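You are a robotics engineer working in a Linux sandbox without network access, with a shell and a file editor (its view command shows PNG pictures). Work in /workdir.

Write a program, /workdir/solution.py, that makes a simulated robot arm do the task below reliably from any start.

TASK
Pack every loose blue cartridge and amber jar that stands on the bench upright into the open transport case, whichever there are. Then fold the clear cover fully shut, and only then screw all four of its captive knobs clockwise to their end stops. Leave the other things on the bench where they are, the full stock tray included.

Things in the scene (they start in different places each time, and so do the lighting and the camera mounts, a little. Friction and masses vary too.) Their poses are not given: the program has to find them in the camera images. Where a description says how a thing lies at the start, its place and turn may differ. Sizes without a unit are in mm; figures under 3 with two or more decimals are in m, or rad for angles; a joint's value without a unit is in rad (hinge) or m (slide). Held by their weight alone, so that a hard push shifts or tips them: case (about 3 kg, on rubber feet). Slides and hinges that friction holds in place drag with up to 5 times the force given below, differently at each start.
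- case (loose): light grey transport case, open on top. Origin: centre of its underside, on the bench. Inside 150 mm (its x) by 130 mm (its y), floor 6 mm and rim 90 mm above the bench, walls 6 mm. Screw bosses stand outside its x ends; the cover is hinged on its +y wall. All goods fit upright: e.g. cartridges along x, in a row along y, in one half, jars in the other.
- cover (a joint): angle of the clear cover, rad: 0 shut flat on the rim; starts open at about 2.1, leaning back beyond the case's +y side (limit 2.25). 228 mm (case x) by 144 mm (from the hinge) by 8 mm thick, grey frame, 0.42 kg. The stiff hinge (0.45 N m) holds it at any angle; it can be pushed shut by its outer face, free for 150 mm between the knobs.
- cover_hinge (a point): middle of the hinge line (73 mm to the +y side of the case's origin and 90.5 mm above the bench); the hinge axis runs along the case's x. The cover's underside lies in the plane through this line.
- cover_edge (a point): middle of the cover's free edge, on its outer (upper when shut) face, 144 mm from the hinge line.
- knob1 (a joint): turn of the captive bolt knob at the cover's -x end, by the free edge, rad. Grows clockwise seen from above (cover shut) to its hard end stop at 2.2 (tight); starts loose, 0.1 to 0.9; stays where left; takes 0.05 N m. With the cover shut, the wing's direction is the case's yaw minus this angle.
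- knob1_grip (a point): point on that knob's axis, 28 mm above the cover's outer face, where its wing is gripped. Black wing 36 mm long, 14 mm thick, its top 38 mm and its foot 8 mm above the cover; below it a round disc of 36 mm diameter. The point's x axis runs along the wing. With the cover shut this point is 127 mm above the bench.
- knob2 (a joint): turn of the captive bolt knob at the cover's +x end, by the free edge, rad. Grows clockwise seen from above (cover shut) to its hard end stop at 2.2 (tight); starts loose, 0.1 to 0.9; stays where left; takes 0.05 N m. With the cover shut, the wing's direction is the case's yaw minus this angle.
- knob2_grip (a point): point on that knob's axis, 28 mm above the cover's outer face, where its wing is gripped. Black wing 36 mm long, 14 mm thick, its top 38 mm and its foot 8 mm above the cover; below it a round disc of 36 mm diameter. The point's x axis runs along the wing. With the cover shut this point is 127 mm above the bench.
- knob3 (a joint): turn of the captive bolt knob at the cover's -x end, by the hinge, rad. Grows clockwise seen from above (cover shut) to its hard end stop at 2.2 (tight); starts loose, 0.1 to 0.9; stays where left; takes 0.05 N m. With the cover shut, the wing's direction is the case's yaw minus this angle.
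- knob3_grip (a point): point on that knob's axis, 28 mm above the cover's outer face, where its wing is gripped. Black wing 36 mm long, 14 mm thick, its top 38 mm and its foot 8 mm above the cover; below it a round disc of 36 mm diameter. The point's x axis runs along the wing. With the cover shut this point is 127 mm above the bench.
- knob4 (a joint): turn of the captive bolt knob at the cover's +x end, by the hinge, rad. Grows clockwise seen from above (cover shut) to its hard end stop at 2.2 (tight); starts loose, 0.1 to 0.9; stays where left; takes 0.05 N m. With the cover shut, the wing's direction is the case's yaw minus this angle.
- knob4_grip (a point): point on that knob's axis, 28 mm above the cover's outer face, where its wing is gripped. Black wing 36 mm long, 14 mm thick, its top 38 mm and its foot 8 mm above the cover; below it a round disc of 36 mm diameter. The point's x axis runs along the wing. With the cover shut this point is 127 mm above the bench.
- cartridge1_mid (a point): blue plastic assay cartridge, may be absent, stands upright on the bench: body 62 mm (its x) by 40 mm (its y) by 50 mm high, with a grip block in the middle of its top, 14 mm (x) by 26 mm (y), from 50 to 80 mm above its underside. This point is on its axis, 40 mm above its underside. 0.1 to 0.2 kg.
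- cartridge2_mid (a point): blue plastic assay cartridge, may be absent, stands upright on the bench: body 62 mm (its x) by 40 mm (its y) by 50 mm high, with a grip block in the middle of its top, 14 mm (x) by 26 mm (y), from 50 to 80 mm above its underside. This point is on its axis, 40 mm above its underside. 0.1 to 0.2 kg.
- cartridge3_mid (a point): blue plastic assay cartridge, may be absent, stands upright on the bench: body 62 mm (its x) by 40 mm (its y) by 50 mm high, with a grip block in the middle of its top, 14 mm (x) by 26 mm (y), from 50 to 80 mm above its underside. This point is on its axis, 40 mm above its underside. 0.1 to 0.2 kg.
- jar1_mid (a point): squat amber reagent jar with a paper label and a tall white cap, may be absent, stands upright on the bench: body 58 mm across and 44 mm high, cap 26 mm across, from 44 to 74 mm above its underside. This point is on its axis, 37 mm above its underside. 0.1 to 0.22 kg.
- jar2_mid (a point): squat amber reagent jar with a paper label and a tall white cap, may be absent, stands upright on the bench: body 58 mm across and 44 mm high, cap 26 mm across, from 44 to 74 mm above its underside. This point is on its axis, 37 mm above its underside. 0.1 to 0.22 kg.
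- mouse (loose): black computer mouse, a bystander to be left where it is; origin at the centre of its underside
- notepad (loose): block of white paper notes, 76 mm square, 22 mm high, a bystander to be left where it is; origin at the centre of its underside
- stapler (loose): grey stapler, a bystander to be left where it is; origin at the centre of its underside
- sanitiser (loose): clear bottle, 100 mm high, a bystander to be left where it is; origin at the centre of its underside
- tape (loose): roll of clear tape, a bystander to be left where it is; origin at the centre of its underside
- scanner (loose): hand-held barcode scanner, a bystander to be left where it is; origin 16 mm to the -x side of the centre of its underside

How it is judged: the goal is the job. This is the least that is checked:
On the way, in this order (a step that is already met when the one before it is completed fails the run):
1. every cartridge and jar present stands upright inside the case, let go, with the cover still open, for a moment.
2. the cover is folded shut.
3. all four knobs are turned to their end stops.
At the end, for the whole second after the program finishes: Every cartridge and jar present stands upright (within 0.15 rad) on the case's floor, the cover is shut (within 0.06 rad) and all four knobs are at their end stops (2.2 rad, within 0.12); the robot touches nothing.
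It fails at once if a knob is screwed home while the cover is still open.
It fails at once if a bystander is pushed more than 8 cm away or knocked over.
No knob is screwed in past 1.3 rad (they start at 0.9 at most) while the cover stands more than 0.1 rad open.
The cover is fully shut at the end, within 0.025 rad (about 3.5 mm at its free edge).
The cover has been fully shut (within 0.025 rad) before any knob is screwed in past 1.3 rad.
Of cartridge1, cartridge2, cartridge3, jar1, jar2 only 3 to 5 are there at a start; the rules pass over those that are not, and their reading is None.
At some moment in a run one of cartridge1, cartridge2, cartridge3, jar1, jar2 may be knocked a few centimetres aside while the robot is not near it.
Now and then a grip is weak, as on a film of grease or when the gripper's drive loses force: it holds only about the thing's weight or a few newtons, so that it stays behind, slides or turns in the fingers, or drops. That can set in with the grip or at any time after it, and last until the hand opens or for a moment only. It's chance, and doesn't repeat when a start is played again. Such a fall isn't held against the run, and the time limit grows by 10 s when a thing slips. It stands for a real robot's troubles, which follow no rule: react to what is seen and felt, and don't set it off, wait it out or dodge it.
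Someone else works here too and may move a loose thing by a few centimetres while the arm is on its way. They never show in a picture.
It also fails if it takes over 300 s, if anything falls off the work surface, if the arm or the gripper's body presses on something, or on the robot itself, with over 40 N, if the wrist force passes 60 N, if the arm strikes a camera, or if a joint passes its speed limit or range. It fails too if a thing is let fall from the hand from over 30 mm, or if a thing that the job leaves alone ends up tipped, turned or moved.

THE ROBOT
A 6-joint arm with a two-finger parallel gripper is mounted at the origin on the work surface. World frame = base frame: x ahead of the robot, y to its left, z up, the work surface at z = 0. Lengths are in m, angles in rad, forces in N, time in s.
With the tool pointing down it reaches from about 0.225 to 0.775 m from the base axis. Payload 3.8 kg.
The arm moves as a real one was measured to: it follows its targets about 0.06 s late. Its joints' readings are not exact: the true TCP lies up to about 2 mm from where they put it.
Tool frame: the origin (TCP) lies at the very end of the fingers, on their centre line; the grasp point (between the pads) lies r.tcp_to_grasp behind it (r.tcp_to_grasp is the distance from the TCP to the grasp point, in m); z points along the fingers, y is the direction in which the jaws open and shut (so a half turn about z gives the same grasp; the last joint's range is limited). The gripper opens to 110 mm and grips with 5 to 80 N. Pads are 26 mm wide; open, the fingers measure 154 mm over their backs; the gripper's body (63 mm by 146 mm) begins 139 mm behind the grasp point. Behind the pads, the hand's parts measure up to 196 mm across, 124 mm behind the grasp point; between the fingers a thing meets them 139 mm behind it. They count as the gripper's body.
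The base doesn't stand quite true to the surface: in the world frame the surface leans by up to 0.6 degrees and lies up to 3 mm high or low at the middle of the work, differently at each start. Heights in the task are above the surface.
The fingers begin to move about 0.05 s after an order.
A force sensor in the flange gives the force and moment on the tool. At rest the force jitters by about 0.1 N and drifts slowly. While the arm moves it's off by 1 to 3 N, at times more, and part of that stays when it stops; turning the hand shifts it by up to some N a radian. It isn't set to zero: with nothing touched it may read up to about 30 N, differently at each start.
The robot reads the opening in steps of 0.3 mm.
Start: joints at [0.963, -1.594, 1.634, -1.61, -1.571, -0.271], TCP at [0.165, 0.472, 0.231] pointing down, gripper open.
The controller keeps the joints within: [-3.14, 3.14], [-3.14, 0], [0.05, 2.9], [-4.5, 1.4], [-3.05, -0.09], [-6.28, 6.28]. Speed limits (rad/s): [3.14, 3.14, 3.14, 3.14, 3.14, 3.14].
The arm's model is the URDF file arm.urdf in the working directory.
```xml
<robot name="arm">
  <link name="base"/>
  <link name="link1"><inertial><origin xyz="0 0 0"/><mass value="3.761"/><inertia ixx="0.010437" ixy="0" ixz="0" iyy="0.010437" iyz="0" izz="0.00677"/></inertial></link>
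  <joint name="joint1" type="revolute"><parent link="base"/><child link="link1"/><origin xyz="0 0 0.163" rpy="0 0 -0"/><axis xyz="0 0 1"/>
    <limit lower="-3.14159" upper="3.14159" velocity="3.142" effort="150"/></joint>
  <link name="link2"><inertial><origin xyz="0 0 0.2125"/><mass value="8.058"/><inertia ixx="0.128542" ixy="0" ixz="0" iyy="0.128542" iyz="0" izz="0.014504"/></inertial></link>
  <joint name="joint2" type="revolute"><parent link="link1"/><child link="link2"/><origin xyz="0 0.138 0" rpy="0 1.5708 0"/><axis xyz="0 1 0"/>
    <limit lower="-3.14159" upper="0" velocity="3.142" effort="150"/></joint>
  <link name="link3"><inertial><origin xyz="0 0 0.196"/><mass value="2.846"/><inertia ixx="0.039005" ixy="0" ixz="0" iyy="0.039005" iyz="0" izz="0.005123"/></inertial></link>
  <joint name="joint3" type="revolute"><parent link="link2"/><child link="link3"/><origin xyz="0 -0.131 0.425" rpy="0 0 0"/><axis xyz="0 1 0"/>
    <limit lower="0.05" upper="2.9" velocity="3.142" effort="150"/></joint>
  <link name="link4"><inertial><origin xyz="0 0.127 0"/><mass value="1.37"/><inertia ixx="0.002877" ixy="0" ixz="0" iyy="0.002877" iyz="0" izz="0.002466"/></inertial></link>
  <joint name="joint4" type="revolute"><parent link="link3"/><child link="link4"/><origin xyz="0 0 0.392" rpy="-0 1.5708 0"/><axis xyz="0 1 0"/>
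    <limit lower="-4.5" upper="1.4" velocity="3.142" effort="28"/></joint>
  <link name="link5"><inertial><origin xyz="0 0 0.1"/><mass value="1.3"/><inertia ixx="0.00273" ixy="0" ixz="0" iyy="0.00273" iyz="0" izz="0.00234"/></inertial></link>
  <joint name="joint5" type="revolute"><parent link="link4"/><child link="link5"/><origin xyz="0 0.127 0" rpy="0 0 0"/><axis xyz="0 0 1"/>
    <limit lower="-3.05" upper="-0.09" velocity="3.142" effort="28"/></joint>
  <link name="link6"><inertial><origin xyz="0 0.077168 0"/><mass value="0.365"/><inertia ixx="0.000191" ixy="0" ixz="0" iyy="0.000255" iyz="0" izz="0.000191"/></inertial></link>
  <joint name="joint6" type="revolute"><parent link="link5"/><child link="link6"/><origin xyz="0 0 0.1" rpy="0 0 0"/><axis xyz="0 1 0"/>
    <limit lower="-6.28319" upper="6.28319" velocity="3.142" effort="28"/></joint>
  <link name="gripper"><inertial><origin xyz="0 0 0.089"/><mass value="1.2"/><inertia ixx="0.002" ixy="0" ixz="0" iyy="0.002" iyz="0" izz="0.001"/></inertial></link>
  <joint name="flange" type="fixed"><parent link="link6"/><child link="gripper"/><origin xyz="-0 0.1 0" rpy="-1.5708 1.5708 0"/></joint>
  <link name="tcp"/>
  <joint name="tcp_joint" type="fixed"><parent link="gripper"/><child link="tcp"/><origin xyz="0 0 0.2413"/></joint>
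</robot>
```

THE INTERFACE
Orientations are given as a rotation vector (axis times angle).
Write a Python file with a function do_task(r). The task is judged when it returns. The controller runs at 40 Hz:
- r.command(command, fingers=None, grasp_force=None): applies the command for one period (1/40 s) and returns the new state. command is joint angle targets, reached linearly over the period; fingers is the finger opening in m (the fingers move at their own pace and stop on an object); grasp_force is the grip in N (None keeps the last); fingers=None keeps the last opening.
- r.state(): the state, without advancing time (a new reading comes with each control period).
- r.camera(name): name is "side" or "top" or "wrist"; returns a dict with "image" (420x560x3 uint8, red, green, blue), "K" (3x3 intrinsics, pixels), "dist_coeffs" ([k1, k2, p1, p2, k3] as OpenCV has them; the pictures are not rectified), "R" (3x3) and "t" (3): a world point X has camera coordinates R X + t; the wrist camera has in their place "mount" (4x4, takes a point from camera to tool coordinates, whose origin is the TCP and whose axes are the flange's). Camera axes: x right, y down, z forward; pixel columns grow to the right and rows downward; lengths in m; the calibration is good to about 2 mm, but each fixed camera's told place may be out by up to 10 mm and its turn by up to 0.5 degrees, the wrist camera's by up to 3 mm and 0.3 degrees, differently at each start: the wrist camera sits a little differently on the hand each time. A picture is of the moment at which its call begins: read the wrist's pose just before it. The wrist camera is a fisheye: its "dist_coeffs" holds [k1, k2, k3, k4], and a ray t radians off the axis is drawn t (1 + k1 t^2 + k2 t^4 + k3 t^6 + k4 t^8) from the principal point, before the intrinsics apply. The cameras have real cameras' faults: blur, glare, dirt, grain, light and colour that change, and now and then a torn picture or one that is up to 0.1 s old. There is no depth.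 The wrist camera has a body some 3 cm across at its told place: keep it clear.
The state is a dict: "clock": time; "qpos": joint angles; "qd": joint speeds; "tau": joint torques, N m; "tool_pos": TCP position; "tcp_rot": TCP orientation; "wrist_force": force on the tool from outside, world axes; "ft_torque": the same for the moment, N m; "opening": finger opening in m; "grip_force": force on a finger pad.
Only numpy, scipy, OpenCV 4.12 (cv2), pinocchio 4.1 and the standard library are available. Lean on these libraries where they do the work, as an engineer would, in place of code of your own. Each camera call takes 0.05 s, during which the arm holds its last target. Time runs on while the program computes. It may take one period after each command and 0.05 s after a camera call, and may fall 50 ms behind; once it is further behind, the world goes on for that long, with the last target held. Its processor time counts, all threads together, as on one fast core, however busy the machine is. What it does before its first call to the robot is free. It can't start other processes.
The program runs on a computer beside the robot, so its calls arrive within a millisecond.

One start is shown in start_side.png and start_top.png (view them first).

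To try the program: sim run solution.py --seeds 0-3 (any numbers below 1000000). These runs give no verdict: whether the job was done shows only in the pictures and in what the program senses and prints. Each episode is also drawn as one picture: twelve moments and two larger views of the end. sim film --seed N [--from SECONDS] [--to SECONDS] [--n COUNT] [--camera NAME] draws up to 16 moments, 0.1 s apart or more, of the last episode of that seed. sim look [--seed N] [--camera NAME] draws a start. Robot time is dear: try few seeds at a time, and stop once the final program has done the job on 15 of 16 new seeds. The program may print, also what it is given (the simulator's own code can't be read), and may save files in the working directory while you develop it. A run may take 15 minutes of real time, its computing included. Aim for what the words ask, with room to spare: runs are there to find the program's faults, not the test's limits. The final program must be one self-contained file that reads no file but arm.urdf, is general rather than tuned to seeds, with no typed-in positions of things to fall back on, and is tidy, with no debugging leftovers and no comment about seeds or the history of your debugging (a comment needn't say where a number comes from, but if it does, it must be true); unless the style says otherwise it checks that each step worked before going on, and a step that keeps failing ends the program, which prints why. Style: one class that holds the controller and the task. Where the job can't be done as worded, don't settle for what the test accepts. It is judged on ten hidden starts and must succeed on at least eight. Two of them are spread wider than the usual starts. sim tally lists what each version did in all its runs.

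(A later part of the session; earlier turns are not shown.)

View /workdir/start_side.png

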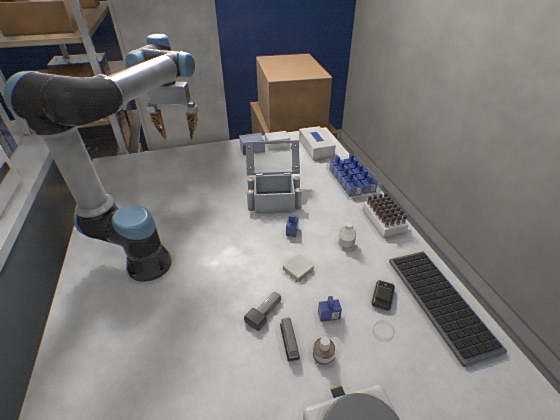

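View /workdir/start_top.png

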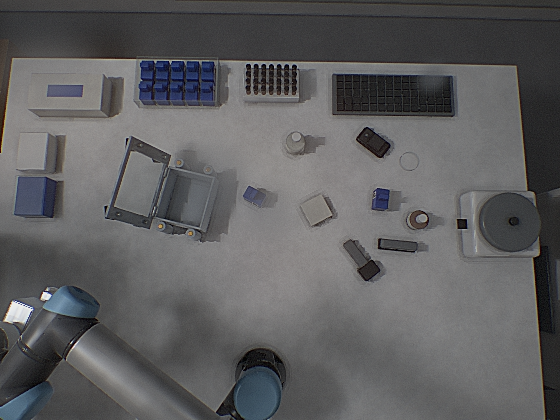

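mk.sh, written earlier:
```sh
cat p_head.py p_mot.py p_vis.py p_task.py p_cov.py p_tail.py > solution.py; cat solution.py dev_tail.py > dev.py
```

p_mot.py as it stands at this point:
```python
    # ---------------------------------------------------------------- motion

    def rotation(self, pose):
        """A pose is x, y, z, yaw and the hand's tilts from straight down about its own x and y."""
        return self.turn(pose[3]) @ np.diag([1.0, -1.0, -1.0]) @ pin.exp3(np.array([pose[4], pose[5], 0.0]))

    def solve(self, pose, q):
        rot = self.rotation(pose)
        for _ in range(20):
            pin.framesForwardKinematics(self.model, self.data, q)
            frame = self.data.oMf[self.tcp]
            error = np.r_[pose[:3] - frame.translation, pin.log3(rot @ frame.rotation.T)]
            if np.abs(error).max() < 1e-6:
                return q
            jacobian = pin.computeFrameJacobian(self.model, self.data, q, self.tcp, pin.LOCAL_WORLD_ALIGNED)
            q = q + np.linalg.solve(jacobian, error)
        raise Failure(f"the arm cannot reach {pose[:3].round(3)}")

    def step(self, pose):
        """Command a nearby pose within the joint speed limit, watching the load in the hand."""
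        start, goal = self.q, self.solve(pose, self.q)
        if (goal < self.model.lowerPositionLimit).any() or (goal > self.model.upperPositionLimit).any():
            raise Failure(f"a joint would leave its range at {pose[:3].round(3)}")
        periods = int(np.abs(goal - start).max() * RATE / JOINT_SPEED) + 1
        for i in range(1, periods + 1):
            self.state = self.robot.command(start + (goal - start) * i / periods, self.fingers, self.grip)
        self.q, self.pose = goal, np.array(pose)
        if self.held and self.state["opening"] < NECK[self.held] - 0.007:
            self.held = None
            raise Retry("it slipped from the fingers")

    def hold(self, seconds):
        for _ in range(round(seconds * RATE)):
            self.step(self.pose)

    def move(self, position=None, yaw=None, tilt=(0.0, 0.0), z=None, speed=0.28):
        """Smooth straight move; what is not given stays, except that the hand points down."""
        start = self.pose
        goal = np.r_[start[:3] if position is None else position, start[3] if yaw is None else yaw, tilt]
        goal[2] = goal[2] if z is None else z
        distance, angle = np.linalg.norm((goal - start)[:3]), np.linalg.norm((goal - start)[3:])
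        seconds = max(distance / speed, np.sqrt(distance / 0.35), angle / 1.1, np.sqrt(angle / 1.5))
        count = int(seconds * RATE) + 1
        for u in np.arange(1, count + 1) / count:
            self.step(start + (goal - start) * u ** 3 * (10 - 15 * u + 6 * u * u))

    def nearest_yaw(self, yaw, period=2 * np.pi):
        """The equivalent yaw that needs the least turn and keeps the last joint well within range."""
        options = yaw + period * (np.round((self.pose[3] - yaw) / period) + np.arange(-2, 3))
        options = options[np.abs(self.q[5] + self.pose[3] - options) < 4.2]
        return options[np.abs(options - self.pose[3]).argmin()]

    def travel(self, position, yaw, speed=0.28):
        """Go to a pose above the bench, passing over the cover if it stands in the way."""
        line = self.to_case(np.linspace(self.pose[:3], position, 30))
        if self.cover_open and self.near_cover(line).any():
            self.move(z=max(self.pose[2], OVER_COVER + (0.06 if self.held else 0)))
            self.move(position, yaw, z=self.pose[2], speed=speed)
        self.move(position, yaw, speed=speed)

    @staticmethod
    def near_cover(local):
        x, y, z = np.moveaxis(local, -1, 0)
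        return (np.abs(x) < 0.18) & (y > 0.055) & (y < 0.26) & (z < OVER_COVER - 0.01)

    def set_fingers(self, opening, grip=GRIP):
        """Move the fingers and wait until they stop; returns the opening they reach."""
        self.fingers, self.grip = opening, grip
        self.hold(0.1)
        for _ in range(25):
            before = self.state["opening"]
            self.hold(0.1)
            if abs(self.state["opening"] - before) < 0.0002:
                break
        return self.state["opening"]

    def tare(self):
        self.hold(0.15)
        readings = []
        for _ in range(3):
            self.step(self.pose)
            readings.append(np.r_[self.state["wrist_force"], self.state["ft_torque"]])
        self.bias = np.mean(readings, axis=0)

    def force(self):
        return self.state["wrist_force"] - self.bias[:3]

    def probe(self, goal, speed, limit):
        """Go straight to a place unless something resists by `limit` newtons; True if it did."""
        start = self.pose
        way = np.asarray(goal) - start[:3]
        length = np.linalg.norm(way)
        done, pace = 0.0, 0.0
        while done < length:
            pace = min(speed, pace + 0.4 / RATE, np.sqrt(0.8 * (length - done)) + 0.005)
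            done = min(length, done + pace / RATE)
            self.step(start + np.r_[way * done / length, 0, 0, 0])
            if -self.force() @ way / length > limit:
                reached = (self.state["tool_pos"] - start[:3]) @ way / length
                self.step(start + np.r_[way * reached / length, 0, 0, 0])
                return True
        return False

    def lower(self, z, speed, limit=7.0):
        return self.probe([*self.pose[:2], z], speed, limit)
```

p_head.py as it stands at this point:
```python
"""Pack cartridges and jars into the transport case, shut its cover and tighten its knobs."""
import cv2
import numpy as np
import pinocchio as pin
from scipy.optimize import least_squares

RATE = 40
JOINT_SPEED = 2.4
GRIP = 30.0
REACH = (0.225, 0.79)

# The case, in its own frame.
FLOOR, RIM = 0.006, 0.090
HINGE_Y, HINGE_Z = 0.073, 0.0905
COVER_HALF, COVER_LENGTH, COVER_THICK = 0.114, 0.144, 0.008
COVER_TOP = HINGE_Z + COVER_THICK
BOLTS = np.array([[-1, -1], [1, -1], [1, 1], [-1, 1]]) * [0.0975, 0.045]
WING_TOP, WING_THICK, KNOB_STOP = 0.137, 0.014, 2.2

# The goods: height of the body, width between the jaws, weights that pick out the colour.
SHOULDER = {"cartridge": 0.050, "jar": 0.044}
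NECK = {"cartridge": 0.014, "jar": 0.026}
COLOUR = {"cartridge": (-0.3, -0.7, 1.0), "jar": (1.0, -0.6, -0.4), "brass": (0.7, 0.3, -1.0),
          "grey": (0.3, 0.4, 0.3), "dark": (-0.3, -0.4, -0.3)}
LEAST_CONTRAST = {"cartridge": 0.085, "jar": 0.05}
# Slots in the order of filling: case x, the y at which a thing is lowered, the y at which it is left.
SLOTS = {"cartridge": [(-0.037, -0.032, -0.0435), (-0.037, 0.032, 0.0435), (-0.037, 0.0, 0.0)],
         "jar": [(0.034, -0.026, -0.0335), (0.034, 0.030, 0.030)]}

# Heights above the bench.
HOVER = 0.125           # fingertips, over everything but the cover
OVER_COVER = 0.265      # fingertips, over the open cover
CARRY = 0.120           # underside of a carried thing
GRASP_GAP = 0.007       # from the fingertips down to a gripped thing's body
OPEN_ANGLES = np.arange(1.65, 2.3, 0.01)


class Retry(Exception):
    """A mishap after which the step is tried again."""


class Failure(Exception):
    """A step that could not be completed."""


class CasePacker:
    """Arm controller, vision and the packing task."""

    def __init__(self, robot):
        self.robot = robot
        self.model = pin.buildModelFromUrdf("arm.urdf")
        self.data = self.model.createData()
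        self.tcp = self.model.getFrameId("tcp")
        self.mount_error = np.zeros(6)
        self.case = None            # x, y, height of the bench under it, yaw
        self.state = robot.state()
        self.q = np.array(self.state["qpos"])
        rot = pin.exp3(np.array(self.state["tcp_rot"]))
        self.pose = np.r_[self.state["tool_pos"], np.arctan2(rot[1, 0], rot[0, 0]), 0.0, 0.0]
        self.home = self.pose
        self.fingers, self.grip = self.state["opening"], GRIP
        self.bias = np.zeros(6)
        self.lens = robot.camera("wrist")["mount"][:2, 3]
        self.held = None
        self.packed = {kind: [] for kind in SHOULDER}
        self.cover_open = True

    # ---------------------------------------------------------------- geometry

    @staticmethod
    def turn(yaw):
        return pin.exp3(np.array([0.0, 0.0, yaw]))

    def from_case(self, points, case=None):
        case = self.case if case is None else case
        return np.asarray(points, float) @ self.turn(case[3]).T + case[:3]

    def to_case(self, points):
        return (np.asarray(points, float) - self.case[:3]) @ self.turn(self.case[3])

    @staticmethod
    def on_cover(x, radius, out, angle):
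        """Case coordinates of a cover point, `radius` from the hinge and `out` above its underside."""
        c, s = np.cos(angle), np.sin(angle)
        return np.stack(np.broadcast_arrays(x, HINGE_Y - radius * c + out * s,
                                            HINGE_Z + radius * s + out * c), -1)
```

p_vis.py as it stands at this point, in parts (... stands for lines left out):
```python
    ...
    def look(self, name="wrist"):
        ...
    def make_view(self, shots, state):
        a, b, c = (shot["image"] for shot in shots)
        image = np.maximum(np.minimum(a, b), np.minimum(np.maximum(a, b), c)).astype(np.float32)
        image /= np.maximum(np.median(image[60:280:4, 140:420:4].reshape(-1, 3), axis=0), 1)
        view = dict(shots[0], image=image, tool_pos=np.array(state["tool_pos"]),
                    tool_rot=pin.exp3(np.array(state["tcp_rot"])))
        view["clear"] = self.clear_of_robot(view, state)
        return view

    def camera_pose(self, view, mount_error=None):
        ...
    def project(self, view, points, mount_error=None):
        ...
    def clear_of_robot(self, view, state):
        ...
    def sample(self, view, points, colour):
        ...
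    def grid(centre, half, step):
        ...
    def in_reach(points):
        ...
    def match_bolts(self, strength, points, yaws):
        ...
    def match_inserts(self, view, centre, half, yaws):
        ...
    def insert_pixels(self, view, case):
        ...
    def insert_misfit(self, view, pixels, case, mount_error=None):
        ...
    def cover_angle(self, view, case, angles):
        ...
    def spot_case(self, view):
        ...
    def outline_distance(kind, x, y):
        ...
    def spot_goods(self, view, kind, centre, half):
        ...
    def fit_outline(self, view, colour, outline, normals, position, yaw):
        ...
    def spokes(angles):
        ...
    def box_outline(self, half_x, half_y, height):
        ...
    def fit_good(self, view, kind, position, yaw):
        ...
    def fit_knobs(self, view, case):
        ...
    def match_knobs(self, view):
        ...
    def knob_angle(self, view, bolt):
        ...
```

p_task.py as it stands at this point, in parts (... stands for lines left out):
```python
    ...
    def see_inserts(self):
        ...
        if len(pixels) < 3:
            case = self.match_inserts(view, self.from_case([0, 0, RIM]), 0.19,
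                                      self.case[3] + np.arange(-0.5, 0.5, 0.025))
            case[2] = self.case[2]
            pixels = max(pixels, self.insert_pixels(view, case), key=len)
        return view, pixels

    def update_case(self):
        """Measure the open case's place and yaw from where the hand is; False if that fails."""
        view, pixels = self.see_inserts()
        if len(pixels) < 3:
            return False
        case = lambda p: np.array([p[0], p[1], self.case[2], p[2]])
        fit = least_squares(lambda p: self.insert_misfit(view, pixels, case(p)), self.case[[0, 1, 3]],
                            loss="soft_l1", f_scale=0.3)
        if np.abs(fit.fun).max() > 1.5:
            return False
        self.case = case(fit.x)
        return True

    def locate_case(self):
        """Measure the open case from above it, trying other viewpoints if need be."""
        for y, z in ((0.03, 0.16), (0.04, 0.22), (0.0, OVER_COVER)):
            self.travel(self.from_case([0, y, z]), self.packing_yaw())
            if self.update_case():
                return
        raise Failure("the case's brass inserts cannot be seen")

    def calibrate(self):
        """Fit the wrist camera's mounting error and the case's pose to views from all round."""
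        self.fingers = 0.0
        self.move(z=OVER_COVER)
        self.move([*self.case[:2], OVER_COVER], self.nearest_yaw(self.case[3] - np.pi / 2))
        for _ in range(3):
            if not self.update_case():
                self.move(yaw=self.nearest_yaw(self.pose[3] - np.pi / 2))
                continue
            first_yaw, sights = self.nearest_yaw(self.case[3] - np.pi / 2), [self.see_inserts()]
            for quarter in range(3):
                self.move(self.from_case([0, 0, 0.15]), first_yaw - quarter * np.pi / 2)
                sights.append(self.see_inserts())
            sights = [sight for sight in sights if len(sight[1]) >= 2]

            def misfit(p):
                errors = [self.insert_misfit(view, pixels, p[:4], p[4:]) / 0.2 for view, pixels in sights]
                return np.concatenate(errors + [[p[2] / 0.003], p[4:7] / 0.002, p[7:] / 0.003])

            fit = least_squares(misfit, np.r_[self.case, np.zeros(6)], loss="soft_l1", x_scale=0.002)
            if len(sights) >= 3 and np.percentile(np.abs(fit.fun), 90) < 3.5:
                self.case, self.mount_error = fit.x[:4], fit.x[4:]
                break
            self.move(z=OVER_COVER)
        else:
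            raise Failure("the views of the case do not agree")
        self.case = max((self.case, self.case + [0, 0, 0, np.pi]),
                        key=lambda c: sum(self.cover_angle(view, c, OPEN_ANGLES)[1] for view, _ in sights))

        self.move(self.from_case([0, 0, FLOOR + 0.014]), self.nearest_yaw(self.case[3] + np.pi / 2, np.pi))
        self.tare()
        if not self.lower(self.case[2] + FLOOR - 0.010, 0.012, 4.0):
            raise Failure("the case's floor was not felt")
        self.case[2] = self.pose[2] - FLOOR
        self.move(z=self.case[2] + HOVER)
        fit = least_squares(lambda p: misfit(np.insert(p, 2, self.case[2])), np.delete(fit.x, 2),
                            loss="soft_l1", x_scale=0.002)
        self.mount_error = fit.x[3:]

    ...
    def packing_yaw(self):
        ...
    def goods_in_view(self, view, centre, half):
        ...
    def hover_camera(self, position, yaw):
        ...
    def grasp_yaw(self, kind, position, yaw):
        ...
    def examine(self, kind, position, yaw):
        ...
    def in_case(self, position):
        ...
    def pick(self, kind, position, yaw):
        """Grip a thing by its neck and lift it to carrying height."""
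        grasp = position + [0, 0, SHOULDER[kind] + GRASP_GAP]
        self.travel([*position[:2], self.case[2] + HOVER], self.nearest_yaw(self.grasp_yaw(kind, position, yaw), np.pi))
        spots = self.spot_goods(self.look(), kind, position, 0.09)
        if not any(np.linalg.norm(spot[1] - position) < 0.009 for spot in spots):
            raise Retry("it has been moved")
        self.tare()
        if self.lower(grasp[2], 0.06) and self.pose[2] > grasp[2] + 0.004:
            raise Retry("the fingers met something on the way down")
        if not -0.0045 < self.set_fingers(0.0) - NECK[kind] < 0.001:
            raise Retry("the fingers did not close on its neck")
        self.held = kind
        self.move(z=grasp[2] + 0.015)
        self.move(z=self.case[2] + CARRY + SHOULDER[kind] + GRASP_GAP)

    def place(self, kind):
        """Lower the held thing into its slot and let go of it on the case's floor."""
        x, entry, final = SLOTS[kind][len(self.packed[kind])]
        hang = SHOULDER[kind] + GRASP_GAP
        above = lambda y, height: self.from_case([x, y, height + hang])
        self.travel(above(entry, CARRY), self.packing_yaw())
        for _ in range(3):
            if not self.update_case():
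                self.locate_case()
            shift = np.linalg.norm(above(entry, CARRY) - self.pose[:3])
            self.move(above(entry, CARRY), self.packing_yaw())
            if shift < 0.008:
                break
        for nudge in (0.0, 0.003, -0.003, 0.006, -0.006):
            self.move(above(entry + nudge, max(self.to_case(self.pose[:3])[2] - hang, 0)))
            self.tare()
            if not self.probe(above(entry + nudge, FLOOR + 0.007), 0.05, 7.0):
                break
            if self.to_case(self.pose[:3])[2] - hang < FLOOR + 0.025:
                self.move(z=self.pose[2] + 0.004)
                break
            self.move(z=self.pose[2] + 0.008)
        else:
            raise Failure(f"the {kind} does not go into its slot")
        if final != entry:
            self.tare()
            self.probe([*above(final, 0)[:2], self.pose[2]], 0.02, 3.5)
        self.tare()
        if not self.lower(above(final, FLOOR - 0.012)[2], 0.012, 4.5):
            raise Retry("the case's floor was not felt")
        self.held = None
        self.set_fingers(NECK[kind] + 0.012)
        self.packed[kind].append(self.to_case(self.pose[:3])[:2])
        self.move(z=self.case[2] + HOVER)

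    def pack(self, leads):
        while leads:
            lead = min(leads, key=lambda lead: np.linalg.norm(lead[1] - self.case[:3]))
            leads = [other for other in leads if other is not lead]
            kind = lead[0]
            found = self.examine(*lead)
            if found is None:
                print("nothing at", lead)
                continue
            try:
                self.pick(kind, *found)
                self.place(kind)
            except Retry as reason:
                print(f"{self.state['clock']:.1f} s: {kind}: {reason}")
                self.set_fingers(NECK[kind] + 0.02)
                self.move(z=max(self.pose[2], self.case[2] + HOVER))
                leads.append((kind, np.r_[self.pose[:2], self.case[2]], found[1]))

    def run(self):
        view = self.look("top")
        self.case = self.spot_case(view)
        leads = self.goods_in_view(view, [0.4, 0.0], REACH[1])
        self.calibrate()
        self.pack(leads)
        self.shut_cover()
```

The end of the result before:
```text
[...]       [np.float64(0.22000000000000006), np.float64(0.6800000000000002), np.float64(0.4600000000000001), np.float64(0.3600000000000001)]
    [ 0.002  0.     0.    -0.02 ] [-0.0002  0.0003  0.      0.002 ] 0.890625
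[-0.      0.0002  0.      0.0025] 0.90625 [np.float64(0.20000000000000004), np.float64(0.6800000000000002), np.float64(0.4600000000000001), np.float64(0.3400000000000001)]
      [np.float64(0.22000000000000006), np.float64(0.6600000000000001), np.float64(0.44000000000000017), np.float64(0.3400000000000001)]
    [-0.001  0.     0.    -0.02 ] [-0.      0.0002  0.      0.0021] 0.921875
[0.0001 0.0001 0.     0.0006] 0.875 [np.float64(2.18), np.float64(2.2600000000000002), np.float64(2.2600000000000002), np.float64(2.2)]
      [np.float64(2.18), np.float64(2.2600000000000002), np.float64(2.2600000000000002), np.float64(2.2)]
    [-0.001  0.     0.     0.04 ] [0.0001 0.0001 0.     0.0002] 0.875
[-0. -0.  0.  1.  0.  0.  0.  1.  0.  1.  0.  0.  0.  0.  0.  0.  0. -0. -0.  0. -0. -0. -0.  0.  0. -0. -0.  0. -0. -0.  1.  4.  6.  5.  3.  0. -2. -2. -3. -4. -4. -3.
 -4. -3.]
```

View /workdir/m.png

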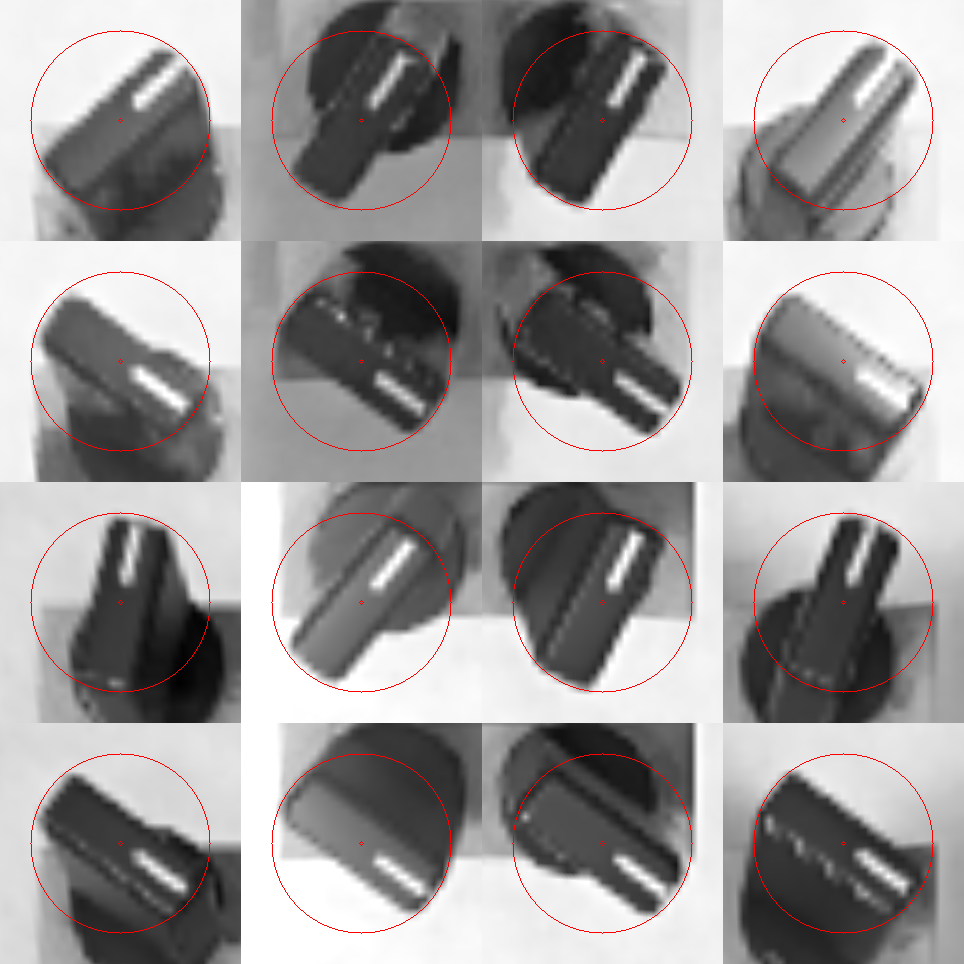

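```bash
cd /workdir; python3 - <<'E'
s=open('p_mot.py').read()
i=s.index("    def tare(");j=s.index("    def probe(")
s=s[:i]+'''    def tare(self):
        """Zero the force and moment readings at rest."""
        self.hold(0.15)
        readings = []
        for _ in range(3):
            self.step(self.pose)
            readings.append(np.r_[self.state["wrist_force"], self.state["ft_torque"]])
        self.bias = np.mean(readings, axis=0)
        self.bias[:3] -= self.rotation(self.pose) @ self.hand_bias

    def force(self):
        return self.state["wrist_force"] - self.bias[:3] - self.rotation(self.pose) @ self.hand_bias

    def give_way(self):
        """One period's shift of the hand that lets a side load fade."""
        return np.clip(self.force() * GIVE, -0.006, 0.006) / RATE

'''+s[j:]
open('p_mot.py','w').write(s)

s=open('p_head.py').read()
s=s.replace("GRIP = 30.0\n","GRIP = 30.0\nGIVE = 0.0003           # m/s per N of side load\n")
s=s.replace("        self.bias = np.zeros(6)\n","        self.bias = np.zeros(6)\n        self.hand_bias = np.zeros(3)    # the part of the force offset that turns with the hand\n")
s=s.replace("self.cover_open = True\n","self.cover_open = True\n        self.dismissed = []         # leads that a close look did not bear out\n")
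s=s.replace("OPEN_ANGLES = np.arange(1.65, 2.3, 0.01)","OPEN_ANGLES = np.arange(1.5, 2.3, 0.01)\nHANDOVER = 0.8          # the cover is swung to this angle by its edge, then pressed shut")
open('p_head.py','w').write(s)

s=open('p_vis.py').read()
s=s.replace('''tool_rot=pin.exp3(np.array(state["tcp_rot"])))''','''tool_rot=pin.exp3(np.array(state["tcp_rot"])), force=np.array(state["wrist_force"]))''')
open('p_vis.py','w').write(s)

s=open('p_task.py').read()
i=s.index("    def update_case(");j=s.index("    def calibrate(")
s=s[:i]+'''    def update_case(self):
        """Measure the open case's place and yaw from where the hand is; False if that fails."""
        view, pixels = self.see_inserts()
        if len(pixels) < 2:
            return False
        fit = least_squares(lambda p: self.insert_misfit(view, pixels, np.insert(p, 2, self.case[2])),
                            np.delete(self.case, 2), loss="soft_l1", f_scale=0.3)
        unmoved = np.linalg.norm(fit.x[:2] - self.case[:2]) < 0.003
        if np.abs(fit.fun).max() > 1.5 or (len(pixels) == 2 and not unmoved):
            return False
        if len(pixels) > 2:
            self.case = np.insert(fit.x, 2, self.case[2])
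        return True

    def locate_case(self):
        """Measure the open case from above it, trying other viewpoints if need be."""
        for x, y, z in ((0.0, 0.03, 0.18), (0.03, 0.04, 0.22), (0.0, 0.07, OVER_COVER), (-0.04, 0.1, OVER_COVER)):
            self.travel(self.from_case([x, y, z]), self.packing_yaw())
            if self.update_case():
                return
        raise Failure("the case's brass inserts cannot be seen")

'''+s[j:]
s=s.replace('''        self.case = max((self.case,''','''        design = np.vstack([np.hstack([np.eye(3), view["tool_rot"][:, :2]]) for view, _ in sights])
        self.hand_bias[:2] = np.linalg.lstsq(design, np.concatenate([view["force"] for view, _ in sights]))[0][3:]
        self.case = max((self.case,''')
i=s.index("    def place(")
s=s[:i]+'''    def place(self, kind):
        """Lower the held thing into its slot and let go of it on the case's floor."""
        x, entry, final = SLOTS[kind][len(self.packed[kind])]
        hang = SHOULDER[kind] + GRASP_GAP
        above = lambda y, height: self.from_case([x, y, height + hang])
        self.travel(above(entry, CARRY), self.packing_yaw())
        if not self.update_case():
            self.locate_case()
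        self.move(above(entry, CARRY), self.packing_yaw())
        height = CARRY
        for nudge in (0.0, 0.003, -0.003, 0.006, -0.006):
            self.move(above(entry + nudge, height))
            self.tare()
            if not self.probe(above(entry + nudge, FLOOR + 0.009), 0.05, 7.0):
                break
            self.move(z=self.pose[2] + 0.006)
            height = self.to_case(self.pose[:3])[2] - hang
            if height < FLOOR + 0.035:      # it has slid down in the fingers and met the floor early
                break
        else:
            raise Failure(f"the {kind} does not go into its slot")
        if final != entry:
            self.tare()
            self.probe([*above(final, 0)[:2], self.pose[2]], 0.02, 3.5)
        self.tare()
        if not self.lower(above(final, FLOOR - 0.007)[2], 0.015, 4.5):
            raise Retry("the case's floor was not felt")
        self.held = None
        self.set_fingers(NECK[kind] + 0.012)
        self.packed[kind].append(self.to_case(self.pose[:3])[:2])
        self.move(z=self.case[2] + HOVER)

    def pack_lead(self, kind, position, yaw):
        """Pack the thing at a lead; returns any new leads that a mishap gives."""
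        found = self.examine(kind, position, yaw)
        if found is None:
            self.dismissed.append((kind, position))
            return []
        if len(self.packed[kind]) == len(SLOTS[kind]):
            raise Failure(f"there is no room for another {kind}")
        try:
            self.pick(kind, *found)
            self.place(kind)
            return []
        except Retry as reason:
            self.note(kind, reason)
        self.held = None
        self.set_fingers(NECK[kind] + 0.012)
        self.move(z=max(self.pose[2], self.case[2] + HOVER))
        spots = self.spot_goods(self.look(), kind, [*self.pose[:2], self.case[2]], 0.25)
        return [(kind, np.r_[self.pose[:2], self.case[2]], found[1])] + [(kind, *spot[1:]) for spot in spots[:3]]

    def survey(self, centre):
        """Leads to goods still on the bench, from the wrist camera above `centre` and the top camera."""
        self.fingers = 0.0
        self.travel([*centre[:2], OVER_COVER], self.packing_yaw())
        leads = self.goods_in_view(self.look(), centre, 0.4)
        self.travel([*self.home[:2], OVER_COVER], self.pose[3])
        leads += self.goods_in_view(self.look("top"), [0.4, 0.0], REACH[1])
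        return [lead for lead in leads if not any(
            kind == lead[0] and np.linalg.norm(position - lead[1]) < 0.02 for kind, position in self.dismissed)]

    def pack_all(self, leads):
        centre = np.median([lead[1] for lead in leads] or [self.case[:3]], axis=0)
        for _ in range(4):
            while leads:
                lead = min(leads, key=lambda other: np.linalg.norm(other[1] - self.case[:3]))
                leads = [other for other in leads
                         if other[0] != lead[0] or np.linalg.norm(other[1] - lead[1]) > 0.03]
                leads += self.pack_lead(*lead)
            leads = self.survey(centre)
            if not leads:
                return
        raise Failure("goods keep turning up on the bench")

    def check_packed(self):
        """Check from above that every packed thing still stands in its place."""
        self.locate_case()
        view = self.look()
        for kind, places in self.packed.items():
            for place in places:
                points = self.grid([*place, FLOOR + SHOULDER[kind]], 0.03, 0.002)
                colour, seen = self.sample(view, self.from_case(points), kind)
                distance = self.outline_distance(kind, *np.moveaxis(points[..., :2] - place, -1, 0))
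                body = colour[(distance < -0.003) & (distance > -0.012) & seen]
                print("check", kind, len(body), np.percentile(body, [10, 25, 50]))
'''
open('p_task.py','w').write(s)
E
cat > p_cov.py <<'E'

    # ---------------------------------------------------------------- the cover

    def edge_pose(self, radius, angle, yaw):
        """The hand in the cover's plane, pointing at the hinge from `radius` away."""
        position = self.from_case(self.on_cover(0.0, radius, COVER_THICK / 2, angle))
        return np.r_[position, yaw, (np.pi / 2 - angle) * np.sign(np.cos(yaw - self.case[3])), 0.0]

    def grip_edge(self):
        if not 0.003 < self.set_fingers(0.0) < COVER_THICK + 0.003:
            raise Retry("the fingers did not close on its edge")

    def swing_cover(self):
        """Pinch the cover's free edge and lead it round the hinge, which cannot tip the case as a shove can."""
        self.fingers = 0.0
        yaw = self.nearest_yaw(self.case[3], np.pi)
        self.travel(self.from_case([0, 0.11, OVER_COVER]), yaw)
        self.update_case()
        angle, _ = self.cover_angle(self.look(), self.case, OPEN_ANGLES)
        radius = COVER_LENGTH - 0.022
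        self.fingers = 0.05
        pose = self.edge_pose(COVER_LENGTH + 0.025, angle, yaw)
        self.move(pose[:3], yaw, pose[4:])
        self.tare()
        try:
            if self.probe(self.edge_pose(radius, angle, yaw)[:3], 0.04, 7.0):
                raise Retry("the fingers met it on the way in")
            self.grip_edge()
            shift, pace = np.zeros(3), 0.0
            while angle > HANDOVER:
                pace = min(0.4, pace + 0.8 / RATE, np.sqrt(1.6 * (angle - HANDOVER)) + 0.02)
                angle -= pace / RATE
                normal = self.rotation(self.pose)[:, 1]
                shift += self.give_way() - normal * (normal @ self.give_way())
                self.step(self.edge_pose(radius, angle, yaw) + np.r_[shift, 0, 0, 0])
                if np.linalg.norm(self.force()) > 38 or self.state["opening"] < 0.003:
                    raise Retry("it does not follow the hand")
                if self.state["opening"] > COVER_THICK + 0.006:
                    self.note("cover", "the grip on it gave way")
                    self.set_fingers(self.state["opening"] + 0.015)
                    self.grip_edge()
                    pace = 0.0
        finally:
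            self.set_fingers(max(self.state["opening"], 0.025))
            self.move(self.edge_pose(COVER_LENGTH + 0.025, angle, yaw)[:3], tilt=self.pose[4:])

    def press_cover(self, angle):
        """Push the cover down with the fingertips from `angle` until it is felt to rest on the rim."""
        tip = lambda a: np.r_[self.from_case(self.on_cover(0.0, 0.125, COVER_THICK, a)), self.pose[3], 0, 0]
        self.fingers = 0.0
        self.move(z=max(self.pose[2], tip(angle)[2]) + 0.015)
        self.move(tip(angle)[:3])
        self.tare()
        drag = []
        while angle > -0.06:
            angle -= np.clip(3 * angle, 0.06, 0.35) / RATE
            self.step(tip(angle))
            if angle > 0.06:
                drag.append(self.force()[2])
            if self.force()[2] > min(np.median(drag[-20:]) + 15, 38) and angle < 0.06 or self.force()[2] > 38:
                break
        gap = self.to_case(self.state["tool_pos"])[2] - COVER_TOP
        print("gap", gap, np.median(drag[-20:]), self.force())
        self.move(z=self.case[2] + KNOB_HOVER)
        if angle <= -0.06 or gap > 0.0015:
            raise Retry(f"it stopped {gap * 1000:.1f} mm from shut")

    def shut_cover(self):
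        self.attempt("cover", self.swing_cover, before_retry=self.locate_case)
        self.attempt("cover", lambda: self.press_cover(HANDOVER + 0.25))
        self.cover_open = False

    # ---------------------------------------------------------------- the knobs

    def locate_knobs(self):
        """Measure the shut case from above and return its knobs' angles."""
        for height in (0.17, 0.22, 0.19, 0.26):
            yaw = self.nearest_yaw(self.case[3] + np.pi / 2, np.pi)
            self.move(self.from_case([0, 0, height]) - self.rotation([0, 0, 0, yaw, 0, 0]) @ [*self.lens, 0], yaw)
            view = self.look()
            case, share = self.fit_knobs(view, self.case)
            if share < 0.6:
                case, share = self.fit_knobs(view, self.match_knobs(view))
            print("knobs", case - self.case, share)
            if share >= 0.6:
                self.case = case
                return [self.knob_angle(view, bolt) for bolt in BOLTS]
        raise Failure("the knobs of the shut cover cannot be seen")

    def turn_knob(self, bolt, angle):
        """Grip a knob's wing, which stands at about `angle`, and turn it until its end stop is felt."""
        self.fingers = WING_THICK + 0.026
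        zero = self.nearest_yaw(self.case[3] - (angle + KNOB_STOP) / 2, np.pi) + (angle + KNOB_STOP) / 2
        self.move(self.from_case([*bolt, KNOB_HOVER]), zero - angle)
        self.tare()
        try:
            if self.lower(self.case[2] + WING_TOP - 0.023, 0.04):
                raise Retry("the fingers met something on the way down")
            if abs(self.set_fingers(0.0) - WING_THICK) > 0.004:
                raise Retry("the fingers did not close on its wing")
            pace = 0.0
            while self.state["ft_torque"][2] - self.bias[5] < STOP_TORQUE:
                pace = min(pace + 4.0 / RATE, np.clip(3 * (KNOB_STOP - angle), 0.3, 1.2))
                angle += pace / RATE
                self.step(np.r_[self.pose[:3] + self.give_way(), zero - angle, 0, 0])
                if abs(self.state["opening"] - WING_THICK) > 0.005 or np.linalg.norm(self.force()) > 35:
                    raise Retry("its wing does not follow the fingers")
                if angle > KNOB_STOP + 0.4:
                    raise Retry("no end stop was felt")
            print("stop", angle, self.force(), self.state["opening"], self.to_case(self.pose[:3]))
            if angle < KNOB_STOP - 0.05:
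                raise Retry("it jammed short of its end stop")
        finally:
            self.set_fingers(WING_THICK + 0.026)
            self.move(z=self.case[2] + KNOB_HOVER)

    def tighten_knobs(self):
        """Turn the knobs until each has been felt at its stop and none is seen away from it."""
        felt = set()
        for _ in range(6):
            angles = self.locate_knobs()
            print("angles", np.array(angles, float))
            felt -= {number for number, angle in enumerate(angles) if angle is not None and angle < KNOB_STOP - 0.2}
            if len(felt) == len(BOLTS):
                return
            try:
                for number in sorted(set(range(len(BOLTS))) - felt):
                    angle = 0.5 if angles[number] is None else min(angles[number], KNOB_STOP - 0.1)
                    self.turn_knob(BOLTS[number], angle)
                    felt.add(number)
            except Retry as reason:
                self.note("knob", reason)
        raise Failure("the knobs do not all reach their end stops")

    # ---------------------------------------------------------------- the job

    def note(self, subject, reason):
        print(f"{self.state['clock']:.1f} s, {subject}: {reason}")
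        self.mishaps += 1
        if self.mishaps > 12:
            raise Failure("too many steps have gone wrong")

    def attempt(self, subject, action, before_retry=lambda: None):
        for _ in range(3):
            try:
                return action()
            except Retry as reason:
                self.note(subject, reason)
                before_retry()
        raise Failure(f"the {subject} could not be handled in three tries")

    def run(self):
        view = self.look("top")
        self.case = self.spot_case(view)
        leads = self.goods_in_view(view, [0.4, 0.0], REACH[1])
        self.calibrate()
        self.pack_all(leads)
        self.check_packed()
        self.shut_cover()
        self.tighten_knobs()
        print(f"Done in {self.state['clock']:.0f} s: " + ", ".join(f"{len(p)} {k}(s)" for k, p in self.packed.items())
              + " packed, cover shut, knobs at their stops")
E
python3 - <<'E'
s=open('/workdir/p_head.py').read()
s=s.replace("CARRY =","KNOB_HOVER = 0.155      # fingertips, over the knobs\nCARRY =").replace("GIVE =","STOP_TORQUE = 0.55       # N m, about twice the most that a knob drags\nGIVE =").replace("self.cover_open = True\n","self.cover_open = True\n        self.mishaps = 0\n")
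open('/workdir/p_head.py','w').write(s)
E
sh mk.sh; time sim run dev.py --seeds 20-23
```

```text
seed 20: ran (114.68 s, 0.68 s of it while the program computed)
  peaks (forces smoothed over 0.04 s; joint_speed as a share of its limit): {'wrist_N': 21.26, 'joint_speed': 0.67}; upsets: ['cartridge1 was moved 26 mm at 23.0 s']
  printed:
    3.1 update_case True [0.5405 0.1416 0.     0.0165] 
      10.7 contact [0.     0.     0.0049] [-2.4 -0.8  8.4]
    11.3 calibrate None [ 0.5427  0.1421 -0.0005  0.0153] [ 0.0018 -0.0012  0.0013  0.0023 -0.0046 -0.    ]
      12.3 fit cartridge [ 0.421  -0.0846 -0.0005] 0.254 1.0
      15.1 fingers 0.0118 [ 0.3 -0.6 -0.9]
    16.9 update_case True [ 0.5422  0.1421 -0.0005  0.0166] 
      21.4 contact [-0.037  -0.0435  0.0624] [-2.8 -0.1  4.7]
      23.6 fit jar [ 0.4802 -0.2962 -0.0005] 0.0 1.0
      26.5 fingers 0.0219 [ 0.1 -0.4 -1.2]
    26.9 s, jar: it slipped from the fingers
      28.9 fit jar [ 0.4795 -0.2959 -0.0005] 0.0 1.0
      31.8 fingers 0.0219 [ 0.4 -0.5 -1.6]
    32.2 s, jar: it slipped from the fingers
      34.2 fit jar [ 0.4789 -0.2958 -0.0005] 0.0 1.0
      37.1 fingers 0.0219 [-0.2  0.8 -1.3]
    39.6 update_case True [ 0.5422  0.1421 -0.0005  0.0166] 
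      43.9 contact [ 0.034  -0.0335  0.0551] [-4.5  0.4 11.1]
      46.4 fit cartridge [ 0.5733 -0.3434 -0.0005] 2.526 1.0
      47.1 fit cartridge [ 0.5736 -0.3433 -0.0005] 2.519 1.0
      49.9 fingers 0.0121 [ 0.1  0.5 -0.8]
    52.8 update_case True [ 0.5426  0.1422 -0.0005  0.0173] 
      57.5 contact [-0.037   0.0435  0.0591] [-4.7  1.9 14.4]
    66.6 update_case True [ 0.5428  0.142  -0.0005  0.0171] 
    check cartridge 305 [0.2256 0.264  0.3067]
    check cartridge 286 [0.2912 0.3108 0.4494]
    check jar 292 [0.1227 0.1283 0.1365]
    69.4 update_case True [ 0.543   0.1418 -0.0005  0.0163] 
      72.4 fingers 0.0059 [-0.8 -3.   2. ]
    gap -0.002513890410396749 5.482372712043071 [-4.4974  2.0622 20.5508]
    knobs [-0.0003  0.0003  0.      0.0002] 0.9375
    angles [0.22 0.22 0.68 0.88]
      87.5 fingers 0.0121 [ 1.4  4.2 -1.2]
    stop 2.4603583927349097 [-0.3541  0.2883 -0.088 ] 0.013616 [-0.0987 -0.0448  0.114 ]
      95.1 fingers 0.0121 [ 1.   2.2 -1.3]
    stop 2.44535839273491 [-0.1161 -0.2775  0.4344] 0.013616 [ 0.0979 -0.0444  0.1139]
      102.2 fingers 0.0118 [ 3.3  3.5 -2.8]
    stop 2.4329158606547145 [-0.1246 -0.3749 -0.2229] 0.013319999999999999 [0.0982 0.0456 0.1138]
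      108.7 fingers 0.0118 [ 2.2  1.7 -1. ]
    stop 2.4153583927349103 [-0.808   0.2874 -0.1875] 0.013023999999999999 [-0.0983  0.0451  0.114 ]
    knobs [ 0.0001 -0.      0.     -0.0018] 0.859375
    angles [2.14 2.18 2.16 2.18]
    Done in 113 s: 2 cartridge(s), 1 jar(s) packed, cover shut, knobs at their stops
    d/run_378750086.pkl {'cartridge': [array([-0.037 , -0.0435]), array([-0.037 ,  0.0435])], 'jar': [array([ 0.034 , -0.0335])]}
seed 21: ran (111.6 s, 0.68 s of it while the program computed)
  peaks (forces smoothed over 0.04 s; joint_speed as a share of its limit): {'wrist_N': 19.06, 'joint_speed': 0.74}; upsets: ['cartridge1 knocked at 46.1 s']
  printed:
    2.7 update_case True [ 0.4754  0.2499  0.     -0.1999] 
      10.3 contact [0.     0.     0.0049] [-1.8 -0.1  7.4]
    10.9 calibrate None [ 0.4758  0.2482 -0.0002 -0.2008] [ 0.0021 -0.0016  0.0015 -0.0017 -0.0001  0.0002]
      11.9 fit jar [ 0.6094  0.0186 -0.0002] 0.0 1.0
      14.8 fingers 0.0231 [ 0.3 -0.2 -1. ]
    16.6 update_case True [ 0.4758  0.2482 -0.0002 -0.2008] 
      20.8 contact [ 0.034  -0.0335  0.057 ] [-4.5 -1.  14.5]
      22.8 fit cartridge [ 0.474  -0.1352 -0.0002] 3.005 1.0
      25.6 fingers 0.0121 [-0.8 -0.5 -0.5]
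    27.9 update_case True [ 0.4754  0.2482 -0.0002 -0.2048] 
      32.4 contact [-0.037  -0.0435  0.062 ] [ 0.1 -0.1  9.8]
      35.0 fit jar [ 0.6766 -0.2155 -0.0002] 0.0 1.0
      37.9 fingers 0.0231 [ 0.5 -0.3 -0.8]
    40.8 update_case True [ 0.476   0.2483 -0.0002 -0.2026] 
      44.4 contact [0.034 0.03  0.056] [-4.4 -2.1 14.4]
      47.4 fit cartridge [ 0.4315 -0.3174 -0.0002] 1.831 1.0
      50.3 fingers 0.0121 [-0.7  0.6 -1.1]
    53.5 update_case True [ 0.4758  0.2483 -0.0002 -0.2021] 
      58.0 contact [-0.037   0.0435  0.06  ] [ 1.  -0.5  4.3]
    66.4 update_case True [ 0.4758  0.2482 -0.0002 -0.2022] 
    check cartridge 305 [0.0178 0.0748 0.3299]
    check cartridge 284 [0.2626 0.3058 0.3732]
    check jar 292 [0.1232 0.1322 0.1394]
    check jar 296 [0.1251 0.1354 0.1451]
    69.2 update_case True [ 0.4763  0.2485 -0.0002 -0.201 ] 
      72.4 fingers 0.0059 [-0.4 -1.5  0.9]
    gap -0.002255338142050853 2.1363278529343392 [-5.367   0.2142 18.0658]
    knobs [-0.0006  0.0001  0.     -0.0023] 0.828125
    angles [0.88 0.52 0.9  0.2 ]
      86.9 fingers 0.0118 [-0.3  0.1 -0.1]
    stop 2.280358392734913 [ 0.1259  0.2181 -0.4395] 0.012136 [-0.0976 -0.0451  0.114 ]
      93.0 fingers 0.0121 [ 2.8  1.7 -2. ]
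    stop 2.332858392734912 [ 0.6914 -0.6817  0.4317] 0.012431999999999999 [ 0.0985 -0.0443  0.1138]
      99.2 fingers 0.0118 [ 4.7  2.8 -3. ]
    stop 2.3003736869672555 [ 0.1636 -0.0686  0.1635] 0.012136 [0.0983 0.0456 0.1139]
      105.5 fingers 0.0118 [ 0.4  0.2 -0.3]
    stop 2.327915860654717 [ 0.1495  0.7312 -0.121 ] 0.012431999999999999 [-0.0975  0.045   0.114 ]
    knobs [ 0.0001 -0.      0.      0.0001] 0.84375
    angles [2.22 2.2  2.32 2.22]
    Done in 110 s: 2 cartridge(s), 2 jar(s) packed, cover shut, knobs at their stops
    d/run_375837125.pkl {'cartridge': [array([-0.037 , -0.0435]), array([-0.037 ,  0.0435])], 'jar': [array([ 0.034 , -0.0335]), array([0.034, 0.03 ])]}
seed 22: ran (132.65 s, 0.85 s of it while the program computed)
  peaks (forces smoothed over 0.04 s; joint_speed as a share of its limit): {'wrist_N': 24.06, 'joint_speed': 0.76}
  printed:
    2.8 update_case True [0.4562 0.2101 0.     0.0846] 
      10.2 contact [0.     0.     0.0052] [-1.5  0.   8.2]
    10.8 calibrate None [ 0.4574  0.2093 -0.0027  0.0831] [ 0.0003 -0.0012 -0.     -0.0001  0.0002 -0.0002]
      12.0 fit jar [ 0.6508 -0.0568 -0.0027] 0.0 1.0
      14.9 fingers 0.0231 [-0.4 -0.3 -1.3]
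    17.0 update_case True [ 0.4574  0.2093 -0.0027  0.0831] 
      21.1 contact [ 0.034  -0.0335  0.0568] [-5.1 -1.1 16.1]
      23.2 fit cartridge [ 0.5645 -0.1361 -0.0027] 0.695 1.0
      26.0 fingers 0.0118 [ 1.   0.1 -0.7]
    28.3 update_case True [ 0.457   0.2093 -0.0027  0.0806] 
      32.6 contact [-0.037  -0.0435  0.0628] [-2.7  1.8 12.1]
      35.2 fit cartridge [ 0.6204 -0.2152 -0.0027] 2.152 1.0
      38.0 fingers 0.0118 [-0.3  0.5 -0.5]
    40.8 update_case True [ 0.4574  0.2095 -0.0027  0.0825] 
      45.2 contact [-0.037   0.0435  0.0624] [-1.9 -1.4 12. ]
      48.2 fit cartridge [ 0.6282 -0.33   -0.0027] 2.824 1.0
      51.0 fingers 0.0118 [-0.3 -0.2 -0.8]
    54.1 update_case True [ 0.4572  0.2094 -0.0027  0.0814] 
      57.7 contact [-0.037   0.      0.0621] [-3.9 -0.8 14.1]
      60.6 fit jar [ 0.5194 -0.3577 -0.0027] 0.0 1.0
      63.4 fingers 0.0231 [-0.3 -0.2 -0.8]
    66.6 update_case True [ 0.4577  0.2093 -0.0027  0.0823] 
      70.3 contact [0.034  0.03   0.0553] [-5.7 -1.7 15.9]
    88.5 update_case True [ 0.4575  0.2092 -0.0027  0.0821] 
    check cartridge 305 [0.2716 0.3071 0.4839]
    check cartridge 291 [0.2891 0.3059 0.3519]
    check cartridge 288 [0.292  0.3112 0.4946]
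    check jar 292 [0.0913 0.0971 0.102 ]
    check jar 299 [0.0805 0.0908 0.0971]
    91.4 update_case True [ 0.4582  0.2099 -0.0027  0.0821] 
      94.3 fingers 0.0062 [ 0.7  7.8 -1.3]
    gap -0.0008092921717127305 5.54187764960688 [-8.8359  1.3505 22.0985]
    knobs [-0.0008 -0.0003  0.      0.0015] 0.890625
    angles [0.9  0.84 0.14 0.8 ]
      108.5 fingers 0.0121 [-1.2 -1.6  0.1]
    stop 2.2928736869672557 [-0.6463 -0.2465 -0.248 ] 0.012728 [-0.0984 -0.0453  0.114 ]
      114.3 fingers 0.0124 [ 0.6  0.3 -0.6]
    stop 2.315373686967255 [ 0.5818 -0.6289  0.0375] 0.013023999999999999 [ 0.0981 -0.045   0.1139]
      120.8 fingers 0.0118 [-0.5 -1.2 -0.6]
    stop 2.275415860654718 [ 0.6975 -0.5621  0.3289] 0.012431999999999999 [0.0988 0.0453 0.1138]
      127.2 fingers 0.0121 [ 0.6  1.  -2. ]
    stop 2.305415860654717 [ 0.2038  0.0299 -0.8948] 0.013023999999999999 [-0.0978  0.045   0.114 ]
    knobs [-0.0001 -0.0002  0.     -0.0022] 0.859375
    angles [2.2  2.22 2.22 2.22]
    Done in 131 s: 3 cartridge(s), 2 jar(s) packed, cover shut, knobs at their stops
    d/run_391326191.pkl {'cartridge': [array([-0.037 , -0.0435]), array([-0.037 ,  0.0435]), array([-0.037,  0.   ])], 'jar': [array([ 0.034 , -0.0335]), array([0.034, 0.03 ])]}
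seed 23: ran (127.37 s, 0.7 s of it while the program computed)
  peaks (forces smoothed over 0.04 s; joint_speed as a share of its limit): {'wrist_N': 22.86, 'joint_speed': 0.74}; upsets: ['case was moved 27 mm at 2.0 s', 'jar2 knocked at 36.3 s']
  printed:
    2.7 update_case True [ 0.4692  0.2484  0.     -0.1902] 
      10.2 contact [0.     0.     0.0049] [-0.9 -0.7  7.6]
    10.8 calibrate None [ 0.4703  0.2499  0.0008 -0.1908] [ 0.0011 -0.0011  0.0019 -0.0004 -0.0052 -0.0005]
      12.3 fit jar [ 0.5649 -0.158   0.0008] 0.0 1.0
      15.2 fingers 0.0231 [ 0.2 -0.7 -1.7]
    17.6 update_case True [ 0.4703  0.2499  0.0008 -0.1908] 
      21.9 contact [ 0.034  -0.0335  0.0548] [-5.3 -1.4 15.3]
      24.3 fit cartridge [ 0.4045 -0.1937  0.0008] 1.945 1.0
      27.1 fingers 0.0121 [-0.6  0.8 -0.8]
    29.6 update_case True [ 0.4699  0.2496  0.0008 -0.191 ] 
      34.1 contact [-0.037  -0.0435  0.0612] [-3.5  1.6 10.8]
      36.9 fit cartridge [ 0.4796 -0.311   0.0008] 0.152 1.0
      39.6 fingers 0.0118 [-0.1  0.4 -0.7]
    42.8 update_case True [ 0.4701  0.2498  0.0008 -0.19  ] 
      47.4 contact [-0.037   0.0435  0.0597] [-4.7  0.  13.7]
    57.7 update_case True [ 0.4704  0.2497  0.0008 -0.1903] 
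    check cartridge 305 [0.2474 0.2866 0.3481]
    check cartridge 274 [0.2728 0.3901 0.4412]
    check jar 292 [-0.0147  0.0913  0.1259]
    60.5 update_case True [ 0.471   0.2496  0.0008 -0.1941] 
      63.7 fingers 0.0059 [-0.8 -3.9  2.3]
    gap -0.0008904593215914303 5.405278485424622 [-4.9526  0.1016 21.2764]
    knobs [-0.0011  0.0004  0.      0.0023] 0.875
    angles [0.76 0.28 0.72 0.26]
      78.1 fingers 0.0121 [-1.1 -0.3 -0.2]
    82.0 s, knob: no end stop was felt
    knobs [ 0.0005 -0.0001  0.     -0.0198] 0.65625
    angles [2.2  0.26 0.68 0.24]
      85.5 fingers 0.0124 [-1.3  0.6  0.1]
    stop 2.2574999999999967 [-0.3223  0.2013 -0.4793] 0.012431999999999999 [-0.0977 -0.0449  0.1139]
      90.4 fingers 0.0118 [ 0.5  1.3 -0.7]
    94.7 s, knob: no end stop was felt
    knobs [ 0.0003  0.0002  0.     -0.0282] 0.84375
    angles [2.18 2.22 0.7  0.24]
      98.2 fingers 0.0127 [ 0.3  0.2 -0.7]
    stop 2.249999999999997 [ 0.4288  0.317  -0.3163] 0.012431999999999999 [ 0.0975 -0.045   0.114 ]
      102.6 fingers 0.0121 [ 4.1  2.2 -2.4]
    106.6 s, knob: no end stop was felt
    knobs [-0.0005  0.0005  0.     -0.0209] 0.859375
    angles [2.16 2.22 2.22 0.26]
      110.2 fingers 0.0124 [ 0.1  0.3 -1. ]
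    stop 2.2574999999999967 [ 0.231  -0.6879 -0.5267] 0.012431999999999999 [0.0975 0.045  0.1139]
      115.0 fingers 0.0121 [ 0.5  1.2 -1.1]
    119.3 s, knob: no end stop was felt
    knobs [-0.0004 -0.0005  0.     -0.0273] 0.90625
    angles [2.18 2.22 2.2  2.2 ]
      123.2 fingers 0.0124 [-2.5  2.8  0.2]
    stop 2.2574999999999967 [-0.3708  0.6404 -0.1785] 0.012431999999999999 [-0.0978  0.0452  0.114 ]
    knobs [-0.0002 -0.      0.     -0.    ] 0.828125
    angles [2.18 2.22 2.22 2.2 ]
    Done in 126 s: 2 cartridge(s), 1 jar(s) packed, cover shut, knobs at their stops
    d/run_381479113.pkl {'cartridge': [array([-0.037 , -0.0435]), array([-0.037 ,  0.0435])], 'jar': [array([ 0.034 , -0.0335])]}
seed 20 drawn, picture: /workdir/pics/film_25_20.png
seed 21 drawn, picture: /workdir/pics/film_25_21.png
seed 22 drawn, picture: /workdir/pics/film_25_22.png
seed 23 drawn, picture: /workdir/pics/film_25_23.png
4 run

real	2m34.122s
user	0m0.026s
sys	0m0.008s
```

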